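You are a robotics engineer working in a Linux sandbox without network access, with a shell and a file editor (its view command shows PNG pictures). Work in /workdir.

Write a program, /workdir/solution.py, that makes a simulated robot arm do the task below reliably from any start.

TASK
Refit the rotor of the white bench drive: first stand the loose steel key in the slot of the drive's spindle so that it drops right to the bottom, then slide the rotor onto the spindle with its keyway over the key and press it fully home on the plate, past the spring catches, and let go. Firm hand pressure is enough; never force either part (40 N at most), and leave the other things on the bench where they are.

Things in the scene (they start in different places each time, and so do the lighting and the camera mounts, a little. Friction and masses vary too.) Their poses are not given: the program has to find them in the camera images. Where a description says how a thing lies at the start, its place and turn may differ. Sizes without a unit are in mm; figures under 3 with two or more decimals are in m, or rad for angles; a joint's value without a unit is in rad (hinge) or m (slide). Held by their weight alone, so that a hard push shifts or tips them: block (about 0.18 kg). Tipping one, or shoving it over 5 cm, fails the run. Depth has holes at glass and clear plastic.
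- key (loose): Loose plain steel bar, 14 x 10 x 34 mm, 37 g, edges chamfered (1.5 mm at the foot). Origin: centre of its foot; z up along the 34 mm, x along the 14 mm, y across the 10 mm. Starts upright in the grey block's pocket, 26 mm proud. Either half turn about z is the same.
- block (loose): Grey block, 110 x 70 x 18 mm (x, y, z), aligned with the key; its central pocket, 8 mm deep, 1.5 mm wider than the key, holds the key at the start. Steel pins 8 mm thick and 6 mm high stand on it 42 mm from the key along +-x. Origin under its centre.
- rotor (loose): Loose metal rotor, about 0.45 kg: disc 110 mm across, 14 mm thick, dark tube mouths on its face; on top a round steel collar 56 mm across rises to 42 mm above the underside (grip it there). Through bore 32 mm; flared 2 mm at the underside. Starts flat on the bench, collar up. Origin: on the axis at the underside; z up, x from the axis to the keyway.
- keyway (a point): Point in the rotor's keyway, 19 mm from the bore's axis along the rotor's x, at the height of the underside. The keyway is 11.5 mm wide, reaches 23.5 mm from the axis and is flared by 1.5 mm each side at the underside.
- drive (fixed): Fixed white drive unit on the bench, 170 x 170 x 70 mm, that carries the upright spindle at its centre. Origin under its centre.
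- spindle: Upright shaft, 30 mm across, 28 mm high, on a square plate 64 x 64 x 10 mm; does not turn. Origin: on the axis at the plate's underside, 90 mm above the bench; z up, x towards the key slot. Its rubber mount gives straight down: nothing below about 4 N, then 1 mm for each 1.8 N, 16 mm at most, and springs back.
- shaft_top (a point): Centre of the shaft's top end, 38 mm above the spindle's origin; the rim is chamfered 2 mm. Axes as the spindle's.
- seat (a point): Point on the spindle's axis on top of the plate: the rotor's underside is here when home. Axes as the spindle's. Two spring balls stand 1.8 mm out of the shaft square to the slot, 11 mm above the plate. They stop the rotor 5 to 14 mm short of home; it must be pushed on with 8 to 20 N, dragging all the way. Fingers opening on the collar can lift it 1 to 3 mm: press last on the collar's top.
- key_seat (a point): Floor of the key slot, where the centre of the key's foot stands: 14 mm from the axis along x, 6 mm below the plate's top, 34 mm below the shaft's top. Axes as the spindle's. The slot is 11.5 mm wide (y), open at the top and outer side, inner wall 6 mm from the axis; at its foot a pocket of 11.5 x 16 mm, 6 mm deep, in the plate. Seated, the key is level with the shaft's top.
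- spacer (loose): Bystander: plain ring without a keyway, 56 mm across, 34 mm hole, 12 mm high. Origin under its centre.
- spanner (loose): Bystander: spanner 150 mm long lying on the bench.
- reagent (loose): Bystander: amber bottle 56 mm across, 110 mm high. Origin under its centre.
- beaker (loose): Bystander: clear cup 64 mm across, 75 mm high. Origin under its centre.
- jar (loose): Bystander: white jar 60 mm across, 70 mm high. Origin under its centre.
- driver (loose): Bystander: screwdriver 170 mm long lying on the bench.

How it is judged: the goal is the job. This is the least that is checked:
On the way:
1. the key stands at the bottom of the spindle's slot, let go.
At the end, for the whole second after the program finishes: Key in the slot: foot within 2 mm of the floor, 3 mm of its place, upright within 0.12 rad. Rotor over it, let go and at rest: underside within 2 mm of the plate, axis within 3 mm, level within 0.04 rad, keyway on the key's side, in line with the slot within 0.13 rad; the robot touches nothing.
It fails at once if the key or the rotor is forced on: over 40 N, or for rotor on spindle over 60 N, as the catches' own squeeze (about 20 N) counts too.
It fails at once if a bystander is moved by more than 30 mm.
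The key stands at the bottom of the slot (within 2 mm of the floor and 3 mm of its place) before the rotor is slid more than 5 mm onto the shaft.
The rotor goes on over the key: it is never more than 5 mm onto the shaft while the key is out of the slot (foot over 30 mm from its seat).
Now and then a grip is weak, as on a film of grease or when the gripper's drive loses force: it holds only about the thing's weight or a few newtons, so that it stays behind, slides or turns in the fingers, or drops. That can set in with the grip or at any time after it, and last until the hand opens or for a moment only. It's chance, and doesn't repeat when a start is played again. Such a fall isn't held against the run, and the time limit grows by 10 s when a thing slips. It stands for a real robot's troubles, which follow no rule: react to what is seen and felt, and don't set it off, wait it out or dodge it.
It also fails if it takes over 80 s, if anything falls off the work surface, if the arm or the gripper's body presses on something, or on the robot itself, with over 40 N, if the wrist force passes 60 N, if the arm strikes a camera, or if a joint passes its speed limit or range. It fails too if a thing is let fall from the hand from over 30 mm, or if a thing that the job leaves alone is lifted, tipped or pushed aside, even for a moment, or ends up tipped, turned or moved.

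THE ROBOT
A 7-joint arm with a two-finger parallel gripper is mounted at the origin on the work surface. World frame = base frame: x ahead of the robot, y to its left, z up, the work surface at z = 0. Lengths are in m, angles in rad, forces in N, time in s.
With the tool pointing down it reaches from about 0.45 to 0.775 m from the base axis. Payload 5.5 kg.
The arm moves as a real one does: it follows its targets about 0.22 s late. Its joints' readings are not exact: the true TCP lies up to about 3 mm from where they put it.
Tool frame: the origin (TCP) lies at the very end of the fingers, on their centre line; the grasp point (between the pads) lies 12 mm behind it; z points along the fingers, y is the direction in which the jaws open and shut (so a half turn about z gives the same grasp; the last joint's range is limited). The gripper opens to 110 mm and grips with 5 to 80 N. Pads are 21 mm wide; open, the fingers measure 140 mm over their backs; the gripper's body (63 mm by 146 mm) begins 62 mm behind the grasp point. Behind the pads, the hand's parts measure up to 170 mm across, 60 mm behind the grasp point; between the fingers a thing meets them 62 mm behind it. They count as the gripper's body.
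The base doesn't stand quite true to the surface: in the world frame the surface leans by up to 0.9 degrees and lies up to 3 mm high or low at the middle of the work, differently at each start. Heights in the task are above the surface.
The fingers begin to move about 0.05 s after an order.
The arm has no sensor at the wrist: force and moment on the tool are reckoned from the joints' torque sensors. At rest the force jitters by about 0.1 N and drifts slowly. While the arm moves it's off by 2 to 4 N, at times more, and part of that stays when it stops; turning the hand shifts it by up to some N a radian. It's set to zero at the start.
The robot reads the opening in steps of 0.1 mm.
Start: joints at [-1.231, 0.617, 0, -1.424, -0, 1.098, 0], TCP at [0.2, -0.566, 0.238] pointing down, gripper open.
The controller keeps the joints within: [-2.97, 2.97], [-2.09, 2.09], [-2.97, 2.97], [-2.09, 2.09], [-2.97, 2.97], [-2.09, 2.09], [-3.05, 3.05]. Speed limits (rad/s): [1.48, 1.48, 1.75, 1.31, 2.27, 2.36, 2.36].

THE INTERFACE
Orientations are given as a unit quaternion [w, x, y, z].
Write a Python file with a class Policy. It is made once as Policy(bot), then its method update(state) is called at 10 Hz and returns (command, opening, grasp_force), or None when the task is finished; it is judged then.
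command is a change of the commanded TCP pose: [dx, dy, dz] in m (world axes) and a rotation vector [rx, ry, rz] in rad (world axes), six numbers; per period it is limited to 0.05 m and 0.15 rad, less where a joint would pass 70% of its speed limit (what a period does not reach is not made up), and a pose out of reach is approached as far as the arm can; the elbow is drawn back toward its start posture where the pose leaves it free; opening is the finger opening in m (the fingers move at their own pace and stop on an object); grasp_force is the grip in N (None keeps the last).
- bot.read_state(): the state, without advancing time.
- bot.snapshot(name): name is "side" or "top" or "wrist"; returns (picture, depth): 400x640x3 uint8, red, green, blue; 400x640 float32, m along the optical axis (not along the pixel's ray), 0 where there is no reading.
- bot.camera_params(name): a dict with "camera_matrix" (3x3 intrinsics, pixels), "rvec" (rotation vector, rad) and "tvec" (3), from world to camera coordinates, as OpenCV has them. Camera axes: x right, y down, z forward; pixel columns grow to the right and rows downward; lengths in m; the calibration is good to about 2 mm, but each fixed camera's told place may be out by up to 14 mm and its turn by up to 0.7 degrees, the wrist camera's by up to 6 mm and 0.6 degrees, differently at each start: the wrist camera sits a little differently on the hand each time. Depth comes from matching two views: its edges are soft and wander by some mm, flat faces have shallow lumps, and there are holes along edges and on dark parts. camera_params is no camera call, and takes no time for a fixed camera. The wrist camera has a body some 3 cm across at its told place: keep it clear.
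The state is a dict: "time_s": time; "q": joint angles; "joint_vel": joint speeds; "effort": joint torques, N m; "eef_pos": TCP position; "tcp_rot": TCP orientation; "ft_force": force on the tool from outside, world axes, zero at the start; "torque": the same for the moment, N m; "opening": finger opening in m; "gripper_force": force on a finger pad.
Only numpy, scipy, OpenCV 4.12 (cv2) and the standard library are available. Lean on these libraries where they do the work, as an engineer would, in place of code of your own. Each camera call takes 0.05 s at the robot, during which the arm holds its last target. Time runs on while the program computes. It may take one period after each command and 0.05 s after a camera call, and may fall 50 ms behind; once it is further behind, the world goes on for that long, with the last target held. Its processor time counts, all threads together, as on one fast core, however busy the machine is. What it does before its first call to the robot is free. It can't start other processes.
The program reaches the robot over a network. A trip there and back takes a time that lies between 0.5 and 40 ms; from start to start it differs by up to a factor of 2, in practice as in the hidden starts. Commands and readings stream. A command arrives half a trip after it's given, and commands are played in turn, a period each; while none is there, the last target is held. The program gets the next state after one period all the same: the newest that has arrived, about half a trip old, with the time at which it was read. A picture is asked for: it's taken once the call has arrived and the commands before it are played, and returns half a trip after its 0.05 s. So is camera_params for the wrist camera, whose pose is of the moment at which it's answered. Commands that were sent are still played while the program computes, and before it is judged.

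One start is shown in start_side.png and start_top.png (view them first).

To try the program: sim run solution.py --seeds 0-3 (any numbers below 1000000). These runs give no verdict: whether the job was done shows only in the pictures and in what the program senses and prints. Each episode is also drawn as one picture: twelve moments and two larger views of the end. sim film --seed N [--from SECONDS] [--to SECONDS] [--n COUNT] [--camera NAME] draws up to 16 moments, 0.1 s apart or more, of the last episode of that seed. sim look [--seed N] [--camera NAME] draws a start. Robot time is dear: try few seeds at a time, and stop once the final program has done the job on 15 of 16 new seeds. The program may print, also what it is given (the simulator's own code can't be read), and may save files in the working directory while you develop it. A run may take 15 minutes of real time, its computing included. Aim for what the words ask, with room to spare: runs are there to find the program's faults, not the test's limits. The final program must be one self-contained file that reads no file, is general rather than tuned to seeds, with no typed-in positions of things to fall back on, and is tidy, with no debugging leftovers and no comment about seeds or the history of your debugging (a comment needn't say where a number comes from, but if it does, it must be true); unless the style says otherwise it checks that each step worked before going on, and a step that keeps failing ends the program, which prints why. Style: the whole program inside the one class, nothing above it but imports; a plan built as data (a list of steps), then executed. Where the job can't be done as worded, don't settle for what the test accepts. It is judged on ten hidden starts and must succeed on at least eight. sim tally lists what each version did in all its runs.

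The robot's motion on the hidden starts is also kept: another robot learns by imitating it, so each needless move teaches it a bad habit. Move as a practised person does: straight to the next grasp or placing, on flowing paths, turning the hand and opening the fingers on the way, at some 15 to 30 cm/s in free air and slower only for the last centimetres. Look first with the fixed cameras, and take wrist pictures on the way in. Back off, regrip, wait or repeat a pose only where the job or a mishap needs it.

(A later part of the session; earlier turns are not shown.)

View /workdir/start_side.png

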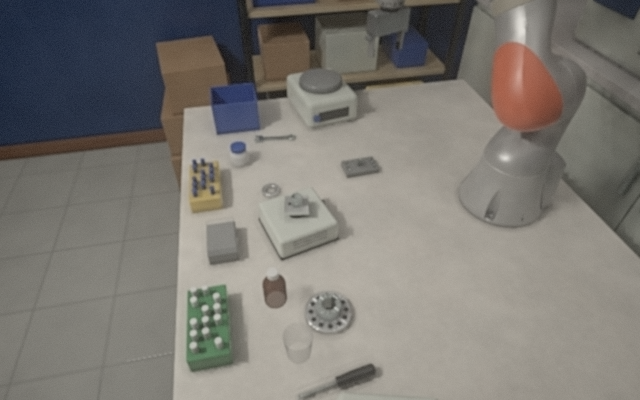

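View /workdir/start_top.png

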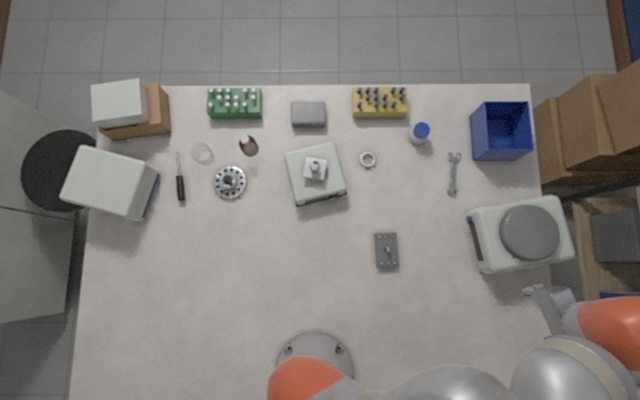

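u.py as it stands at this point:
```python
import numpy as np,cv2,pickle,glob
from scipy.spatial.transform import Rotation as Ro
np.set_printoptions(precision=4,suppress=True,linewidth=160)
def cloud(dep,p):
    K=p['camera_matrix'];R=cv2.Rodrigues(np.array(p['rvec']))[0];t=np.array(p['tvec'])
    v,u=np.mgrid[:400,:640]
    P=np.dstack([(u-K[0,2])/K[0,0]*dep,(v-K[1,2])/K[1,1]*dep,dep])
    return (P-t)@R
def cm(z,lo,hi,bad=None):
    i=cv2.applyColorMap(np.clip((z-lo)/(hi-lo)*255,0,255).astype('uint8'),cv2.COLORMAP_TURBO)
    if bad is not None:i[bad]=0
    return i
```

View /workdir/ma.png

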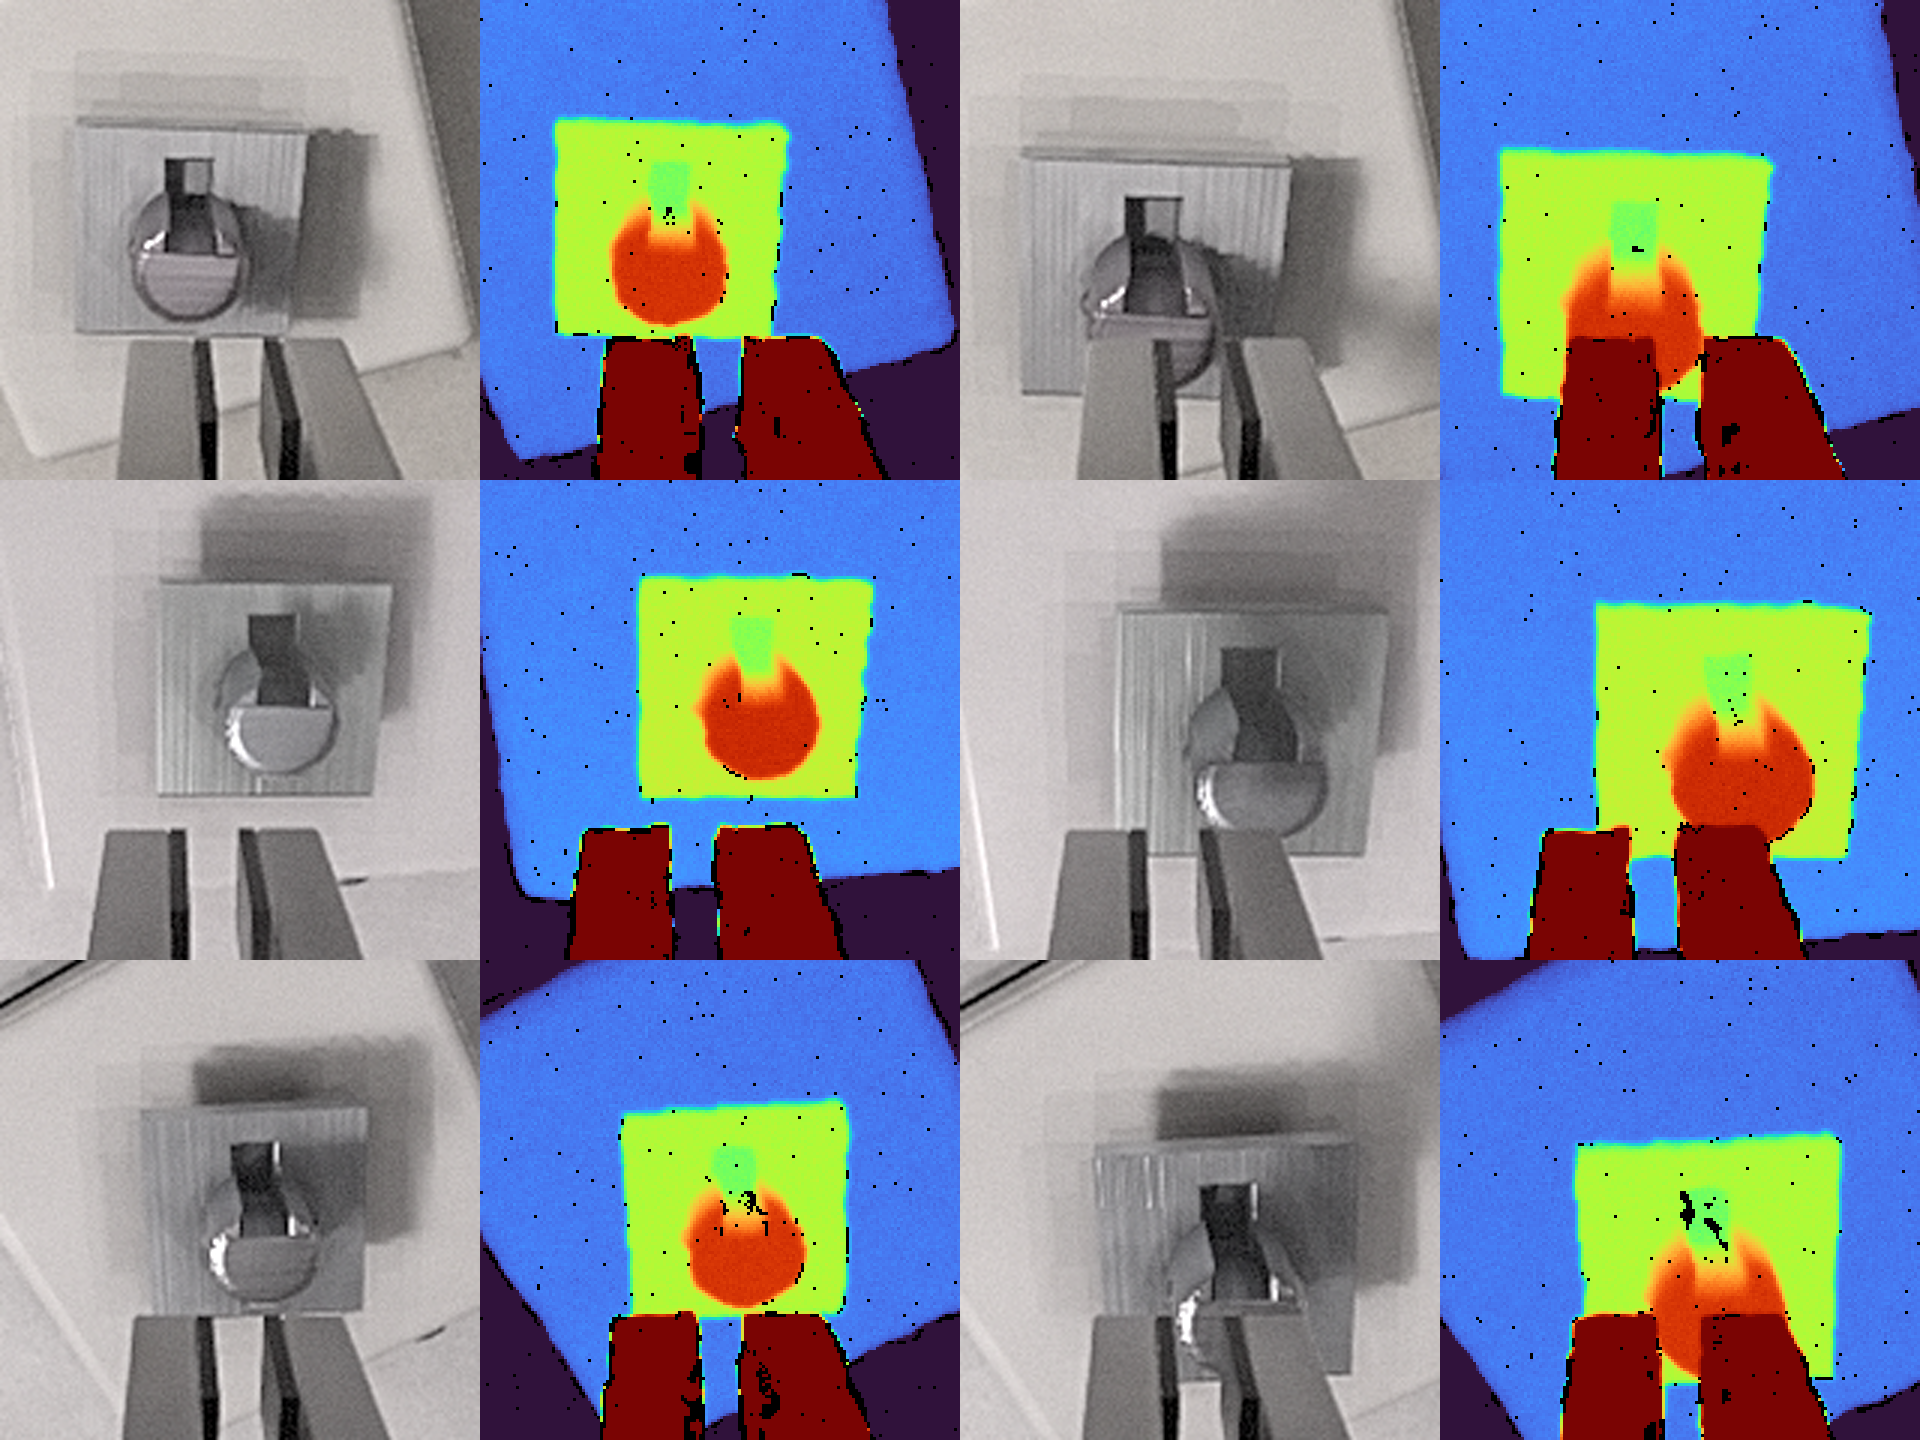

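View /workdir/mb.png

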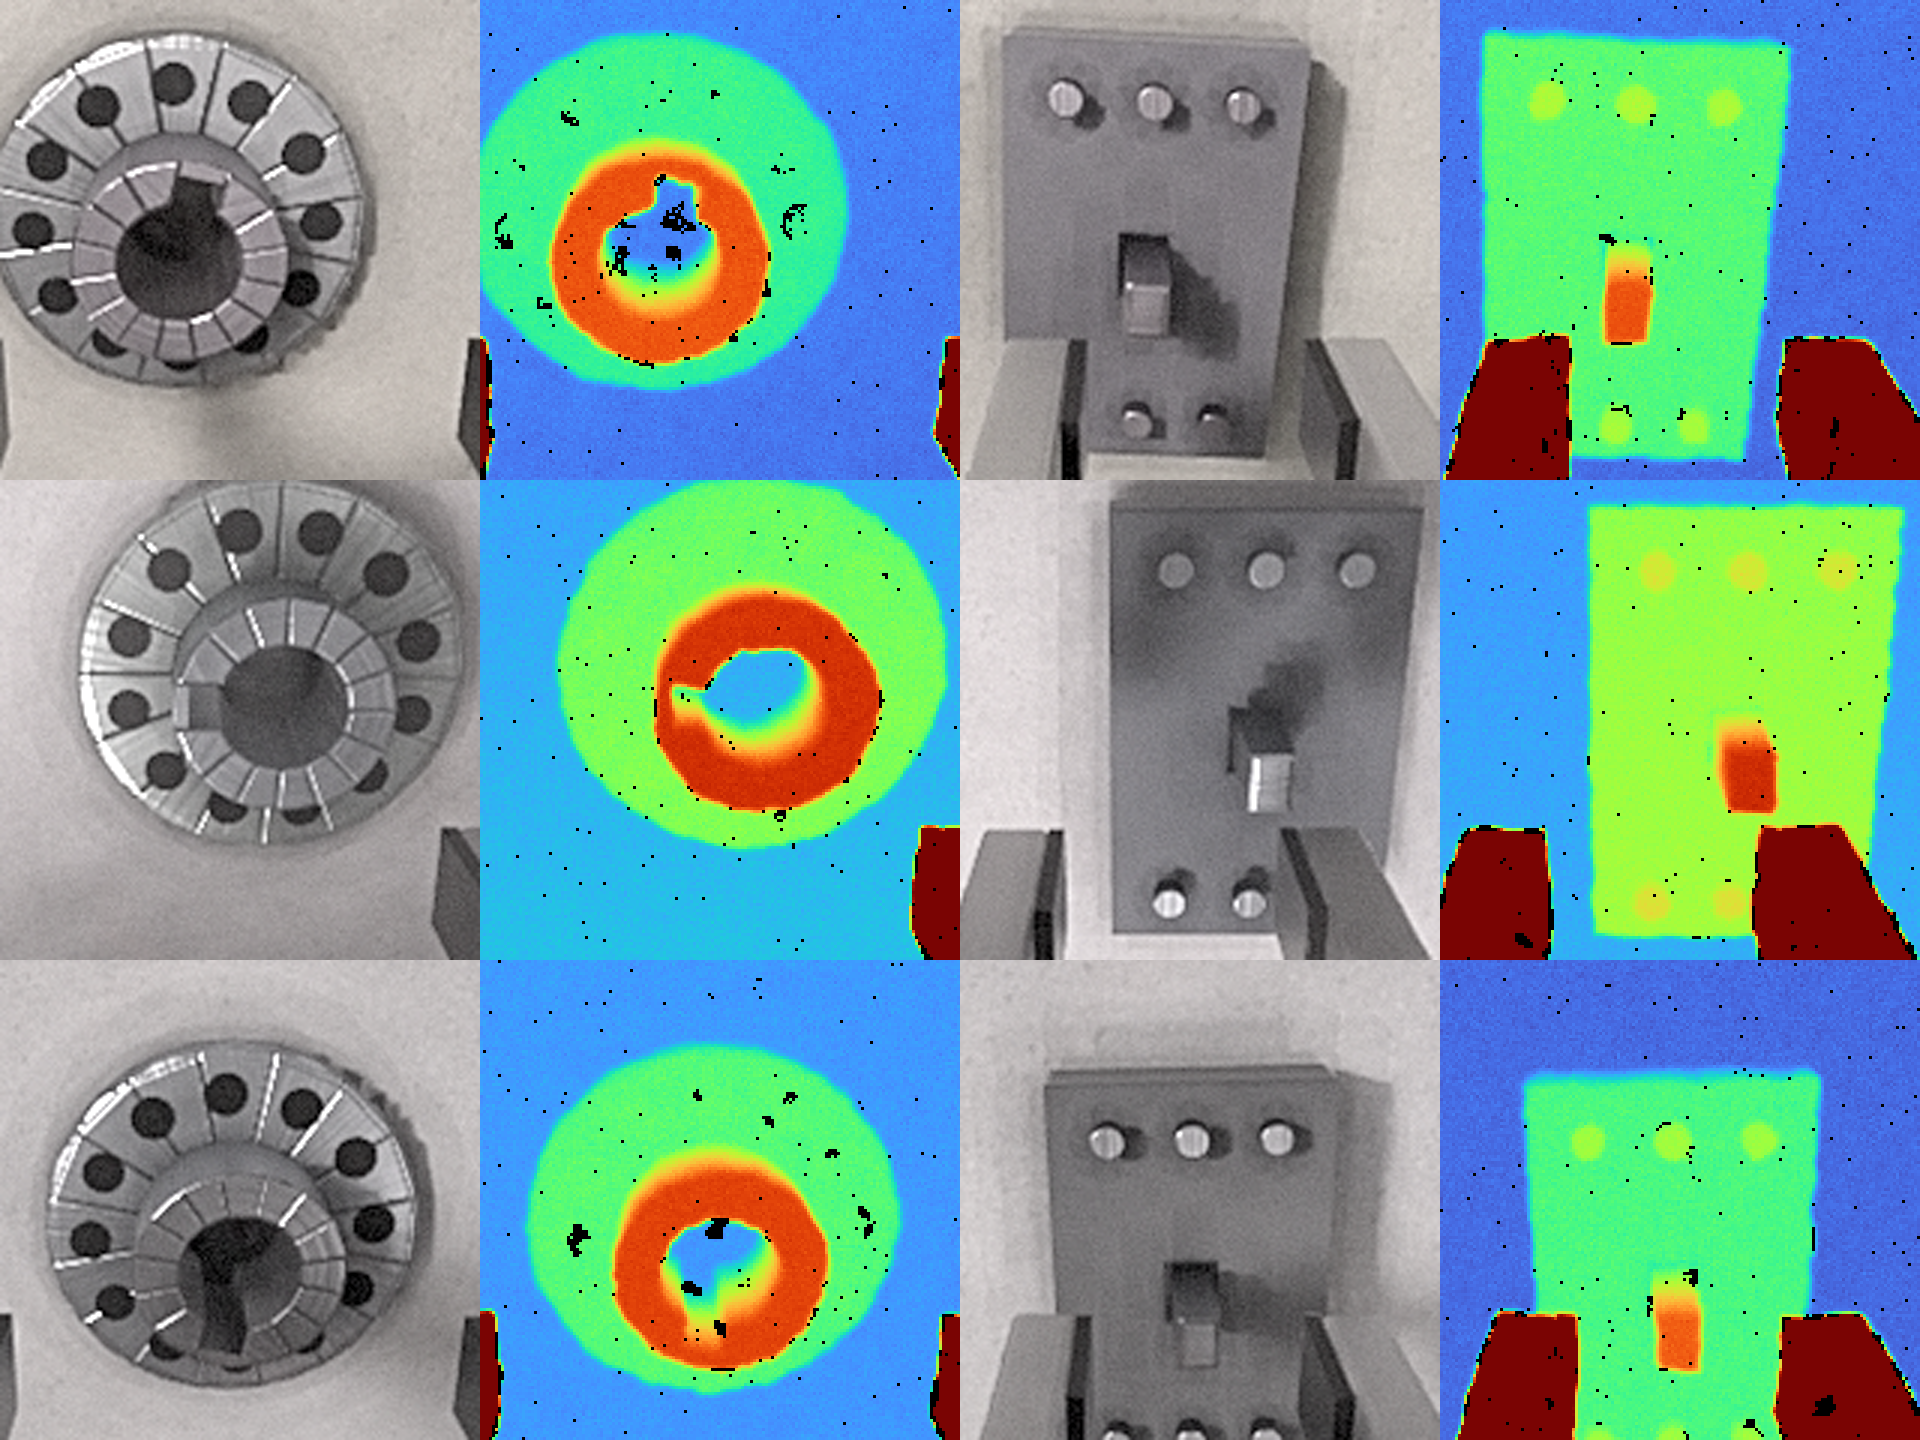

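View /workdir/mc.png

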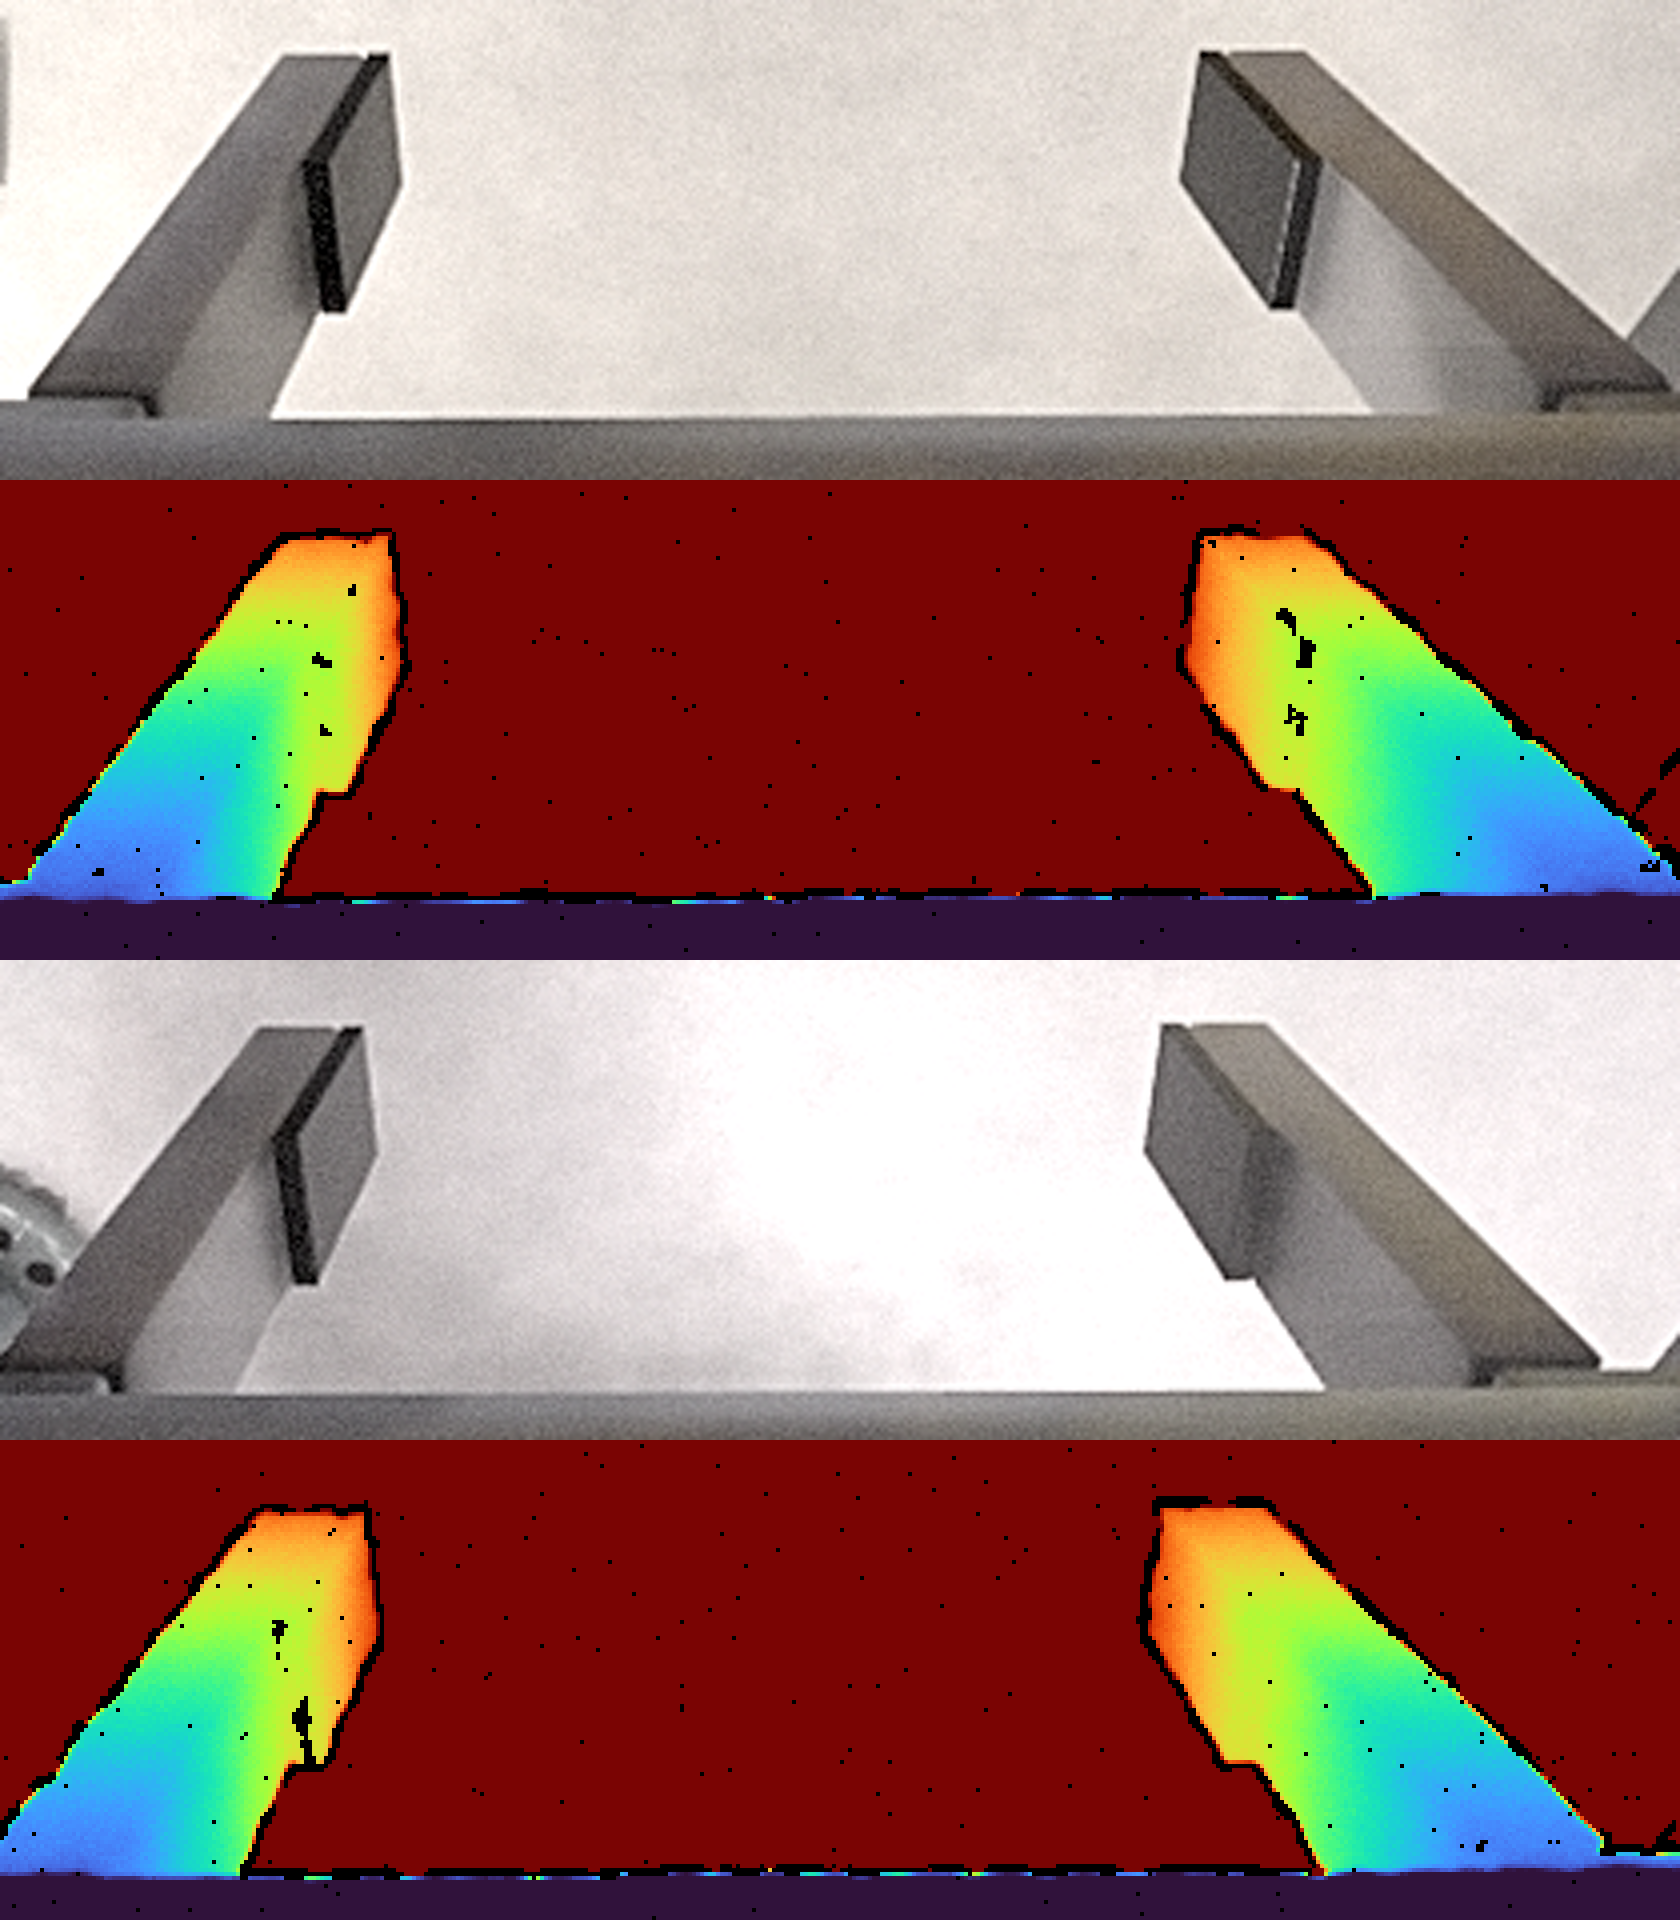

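```bash
cd /workdir; cat > a1.py <<'E'
from u import *
def tool(st): return Ro.from_quat(st['tcp_rot'],scalar_first=True).as_matrix(),st['eef_pos']
rows=[]
for j,f in enumerate(sorted(glob.glob('d/v*.pkl'))):
    o,log,pics=pickle.load(open(f,'rb'));print(f,o['f'])
    for p in pics:
        im,d=p['im'];P=cloud(d,p['p']);ok=(d>.15)&(abs(P[...,2])<.02)&(P[...,0]<.85)
        Q=P[ok][::5];A=np.c_[Q[:,:2]-[.55,0],np.ones(len(Q))];c=np.array([0,0,np.median(Q[:,2])])
        for t in(.01,.005,.003,.002):
            m=abs(Q[:,2]-A@c)<t;c=np.linalg.lstsq(A[m],Q[m,2],rcond=None)[0]
        h=P[...,2]-(P[...,:2]-[.55,0])@c[:2]-c[2]
        k=p['tag'][:2];ex=[]
        if k!='st':
            near=(np.linalg.norm(P[...,:2]-o['f'][k][:2],axis=2)<.06)&(d>0)
            for z in {'sp':(.07,.1,.128),'bl':(.018,.044),'ro':(.014,.042)}[k]:
                m=near&(abs(h-z)<.003);z=np.median(h[m]);m=near&(abs(h-z)<.0012);ex+=[np.median(h[m])*1e3]
            ex+=list(P[m][:,:2].mean(0)*1e3)
        print(p['tag'].ljust(6),(c*1e3).round(1),round(np.std((Q[:,2]-A@c)[abs(Q[:,2]-A@c)<.003])*1e3,2),np.round(ex,1))
    p=pics[0];R,t=tool(p['b']);P=(cloud(p['im'][1],p['p'])-t)@R;Q=P[(p['im'][1]>0)&(P[...,2]<.02)]
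    r=[]
    for a,b in((1,2),(0,2),(1,0)):
        I=np.zeros((600,640,3),'u1');uv=(Q[:,[a,b]]*4000+[320,400 if b==2 else 300]).astype(int);m=(uv>=0).all(1)&(uv[:,0]<640)&(uv[:,1]<600)
        I[:,::40]=60;I[(0 if b==2 else 20)::40]=60;I[:,320]=(0,0,255);I[400 if b==2 else 300]=(0,0,255);I[uv[m,1],uv[m,0]]=255;r.append(I)
    rows.append(np.hstack(r))
cv2.imwrite('m.png',np.vstack(rows))
E
python3 a1.py
```

View /workdir/m.png

```text
d/v1070566313092.pkl {'sp': (0.5924803018569946, -0.08630499243736267, np.float64(1.2978380277122061)), 'bl': (0.4819627106189728, -0.3277979791164398, np.float64(0.18194893001843573)), 'ro': (0.4328029155731201, 0.29470422863960266, 0)}
start  [15.3  8.8  4.1] 0.81 []
blhi   [7.9 5.8 1. ] 0.81 [  18.2   43.9  482.7 -319.4]
blmov  [ 7.4  5.6 -9.3] 0.75 [  18.1   44.1  483.  -319.9]
bl60   [7.6 4.9 1. ] 0.7 [  18.1   43.9  483.5 -319.7]
bl25   [7.5 4.7 1. ] 0.69 [  18.1   44.   482.9 -320.7]
sphi   [11.5  7.4  1.7] 0.8 [ 70.2 100.4 128.2 589.8 -79.5]
spmov  [11.6  7.3 -1.5] 0.8 [ 70.2 100.4 128.3 590.  -79.8]
sp60   [11.6  7.   1.7] 0.76 [ 70.2 100.4 128.2 590.5 -79.2]
sp25   [11.5  6.8  1.7] 0.73 [ 70.2 100.4 128.2 593.2 -83. ]
sp60b  [ 8.6 -1.8  0.8] 0.76 [ 70.2 100.4 128.1 590.4 -77.2]
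sp60c  [20.7  5.2  1.5] 0.76 [ 70.2 100.4 128.2 588.6 -79.2]
rohi   [11.   6.9 -0.3] 0.79 [ 14.2  42.1 430.  304.1]
romov  [ 11.2   6.1 -10.5] 0.73 [ 14.3  42.2 430.9 304. ]
ro60   [11.8  5.9  0.2] 0.69 [ 14.2  42.1 432.5 303.8]
ro25   [12.   5.8  0.4] 0.67 [ 14.2  42.2 433.4 303.7]
ro60b  [11.8 -3.6  2.8] 0.7 [ 14.2  42.1 431.3 305.8]
ro60c  [20.8  7.8  1.3] 0.69 [ 14.2  42.1 429.9 303.2]
d/v1070642663517.pkl {'sp': (0.5653907656669617, 0.06536217778921127, np.float64(0.1344439784810635)), 'bl': (0.49015629291534424, 0.26723790168762207, np.float64(0.11210965263760136)), 'ro': (0.39637959003448486, -0.22272935509681702, 0)}
start  [-14.1   2.9   6.3] 0.78 []
rohi   [-17.8   0.5   3.4] 0.79 [  14.1   41.8  407.2 -242.3]
romov  [-18.5  -0.   -6.2] 0.73 [  14.1   41.8  408.4 -241.3]
ro60   [-18.6  -0.9   2.3] 0.68 [  14.1   41.8  408.7 -241.9]
ro25   [-18.8  -1.4   1.9] 0.66 [  14.1   41.8  409.2 -241.7]
ro60b  [-17.6  -7.5   0.6] 0.68 [  14.1   41.8  405.2 -245.7]
ro60c  [-10.1   1.8   4.8] 0.68 [  14.1   41.8  412.8 -244.2]
sphi   [-17.   -1.3   4.4] 0.8 [ 69.7  99.8 127.4 571.3  49.2]
spmov  [-16.9  -1.3   0.7] 0.8 [ 69.7  99.8 127.3 571.4  49.4]
sp60   [-16.8  -1.5   4.2] 0.75 [ 69.7  99.7 127.3 572.2  49.2]
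sp25   [-16.7  -1.8   4.1] 0.73 [ 69.7  99.7 127.4 573.4  49. ]
sp60b  [-14.4  -7.9   4.4] 0.76 [ 69.7  99.8 127.2 569.2  46.4]
sp60c  [-10.    2.1   4.4] 0.76 [ 69.7  99.7 127.4 576.4  47.5]
blhi   [-16.3  -1.    4.1] 0.79 [ 18.   43.3 498.  249.3]
blmov  [-16.1  -1.6  -6.4] 0.73 [ 18.   43.6 498.5 249.2]
bl60   [-15.6  -1.7   3.7] 0.7 [ 18.   43.7 498.6 249.3]
bl25   [-15.5  -2.1   3.7] 0.68 [ 18.   43.7 499.5 249.6]
d/v1072407753302.pkl {'sp': (0.6163332462310791, -0.028487570583820343, np.float64(0.8541238316460876)), 'bl': (0.5294687747955322, -0.31123360991477966, np.float64(0.10109000803431469)), 'ro': (0.42764341831207275, 0.20405176281929016, 0)}
start  [-4.9  8.9 -1. ] 0.81 []
blhi   [ 0.1  2.8 -0.3] 0.8 [  18.    43.3  514.2 -318. ]
blmov  [ -0.3   2.6 -11. ] 0.75 [  18.1   43.7  514.1 -317.6]
bl60   [-0.  2. -1.] 0.7 [  18.    43.8  514.3 -316.8]
bl25   [-0.1  1.8 -1.2] 0.68 [  18.    43.6  515.2 -316.4]
sphi   [-1.7  5.   2.6] 0.8 [ 69.8  99.9 127.5 599.3 -31.9]
spmov  [-1.7  5.  -1.3] 0.79 [ 69.8  99.8 127.5 599.3 -32.1]
sp60   [-1.6  4.7  2.3] 0.76 [ 69.8  99.8 127.4 599.5 -32.3]
sp25   [-1.6  4.4  2.1] 0.72 [ 69.8  99.8 127.3 605.2 -31. ]
sp60b  [5.2 3.  1.5] 0.76 [ 69.8  99.8 127.4 603.1 -35.1]
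sp60c  [ 0.3 12.8  2.7] 0.78 [ 69.8  99.8 127.5 603.3 -29.2]
rohi   [1.4 3.6 3. ] 0.79 [ 14.1  41.8 416.1 196. ]
romov  [ 1.4  2.8 -7.7] 0.73 [ 14.1  41.8 416.2 196.3]
ro60   [2.2 2.3 2.8] 0.68 [ 14.1  41.8 416.9 196.5]
ro25   [2.3 2.  2.7] 0.66 [ 14.1  41.8 417.4 196.7]
ro60b  [8.3 5.2 2.6] 0.68 [ 14.1  41.8 421.  195.7]
ro60c  [-1.3 11.   1. ] 0.69 [ 14.1  41.8 417.7 201.8]
```

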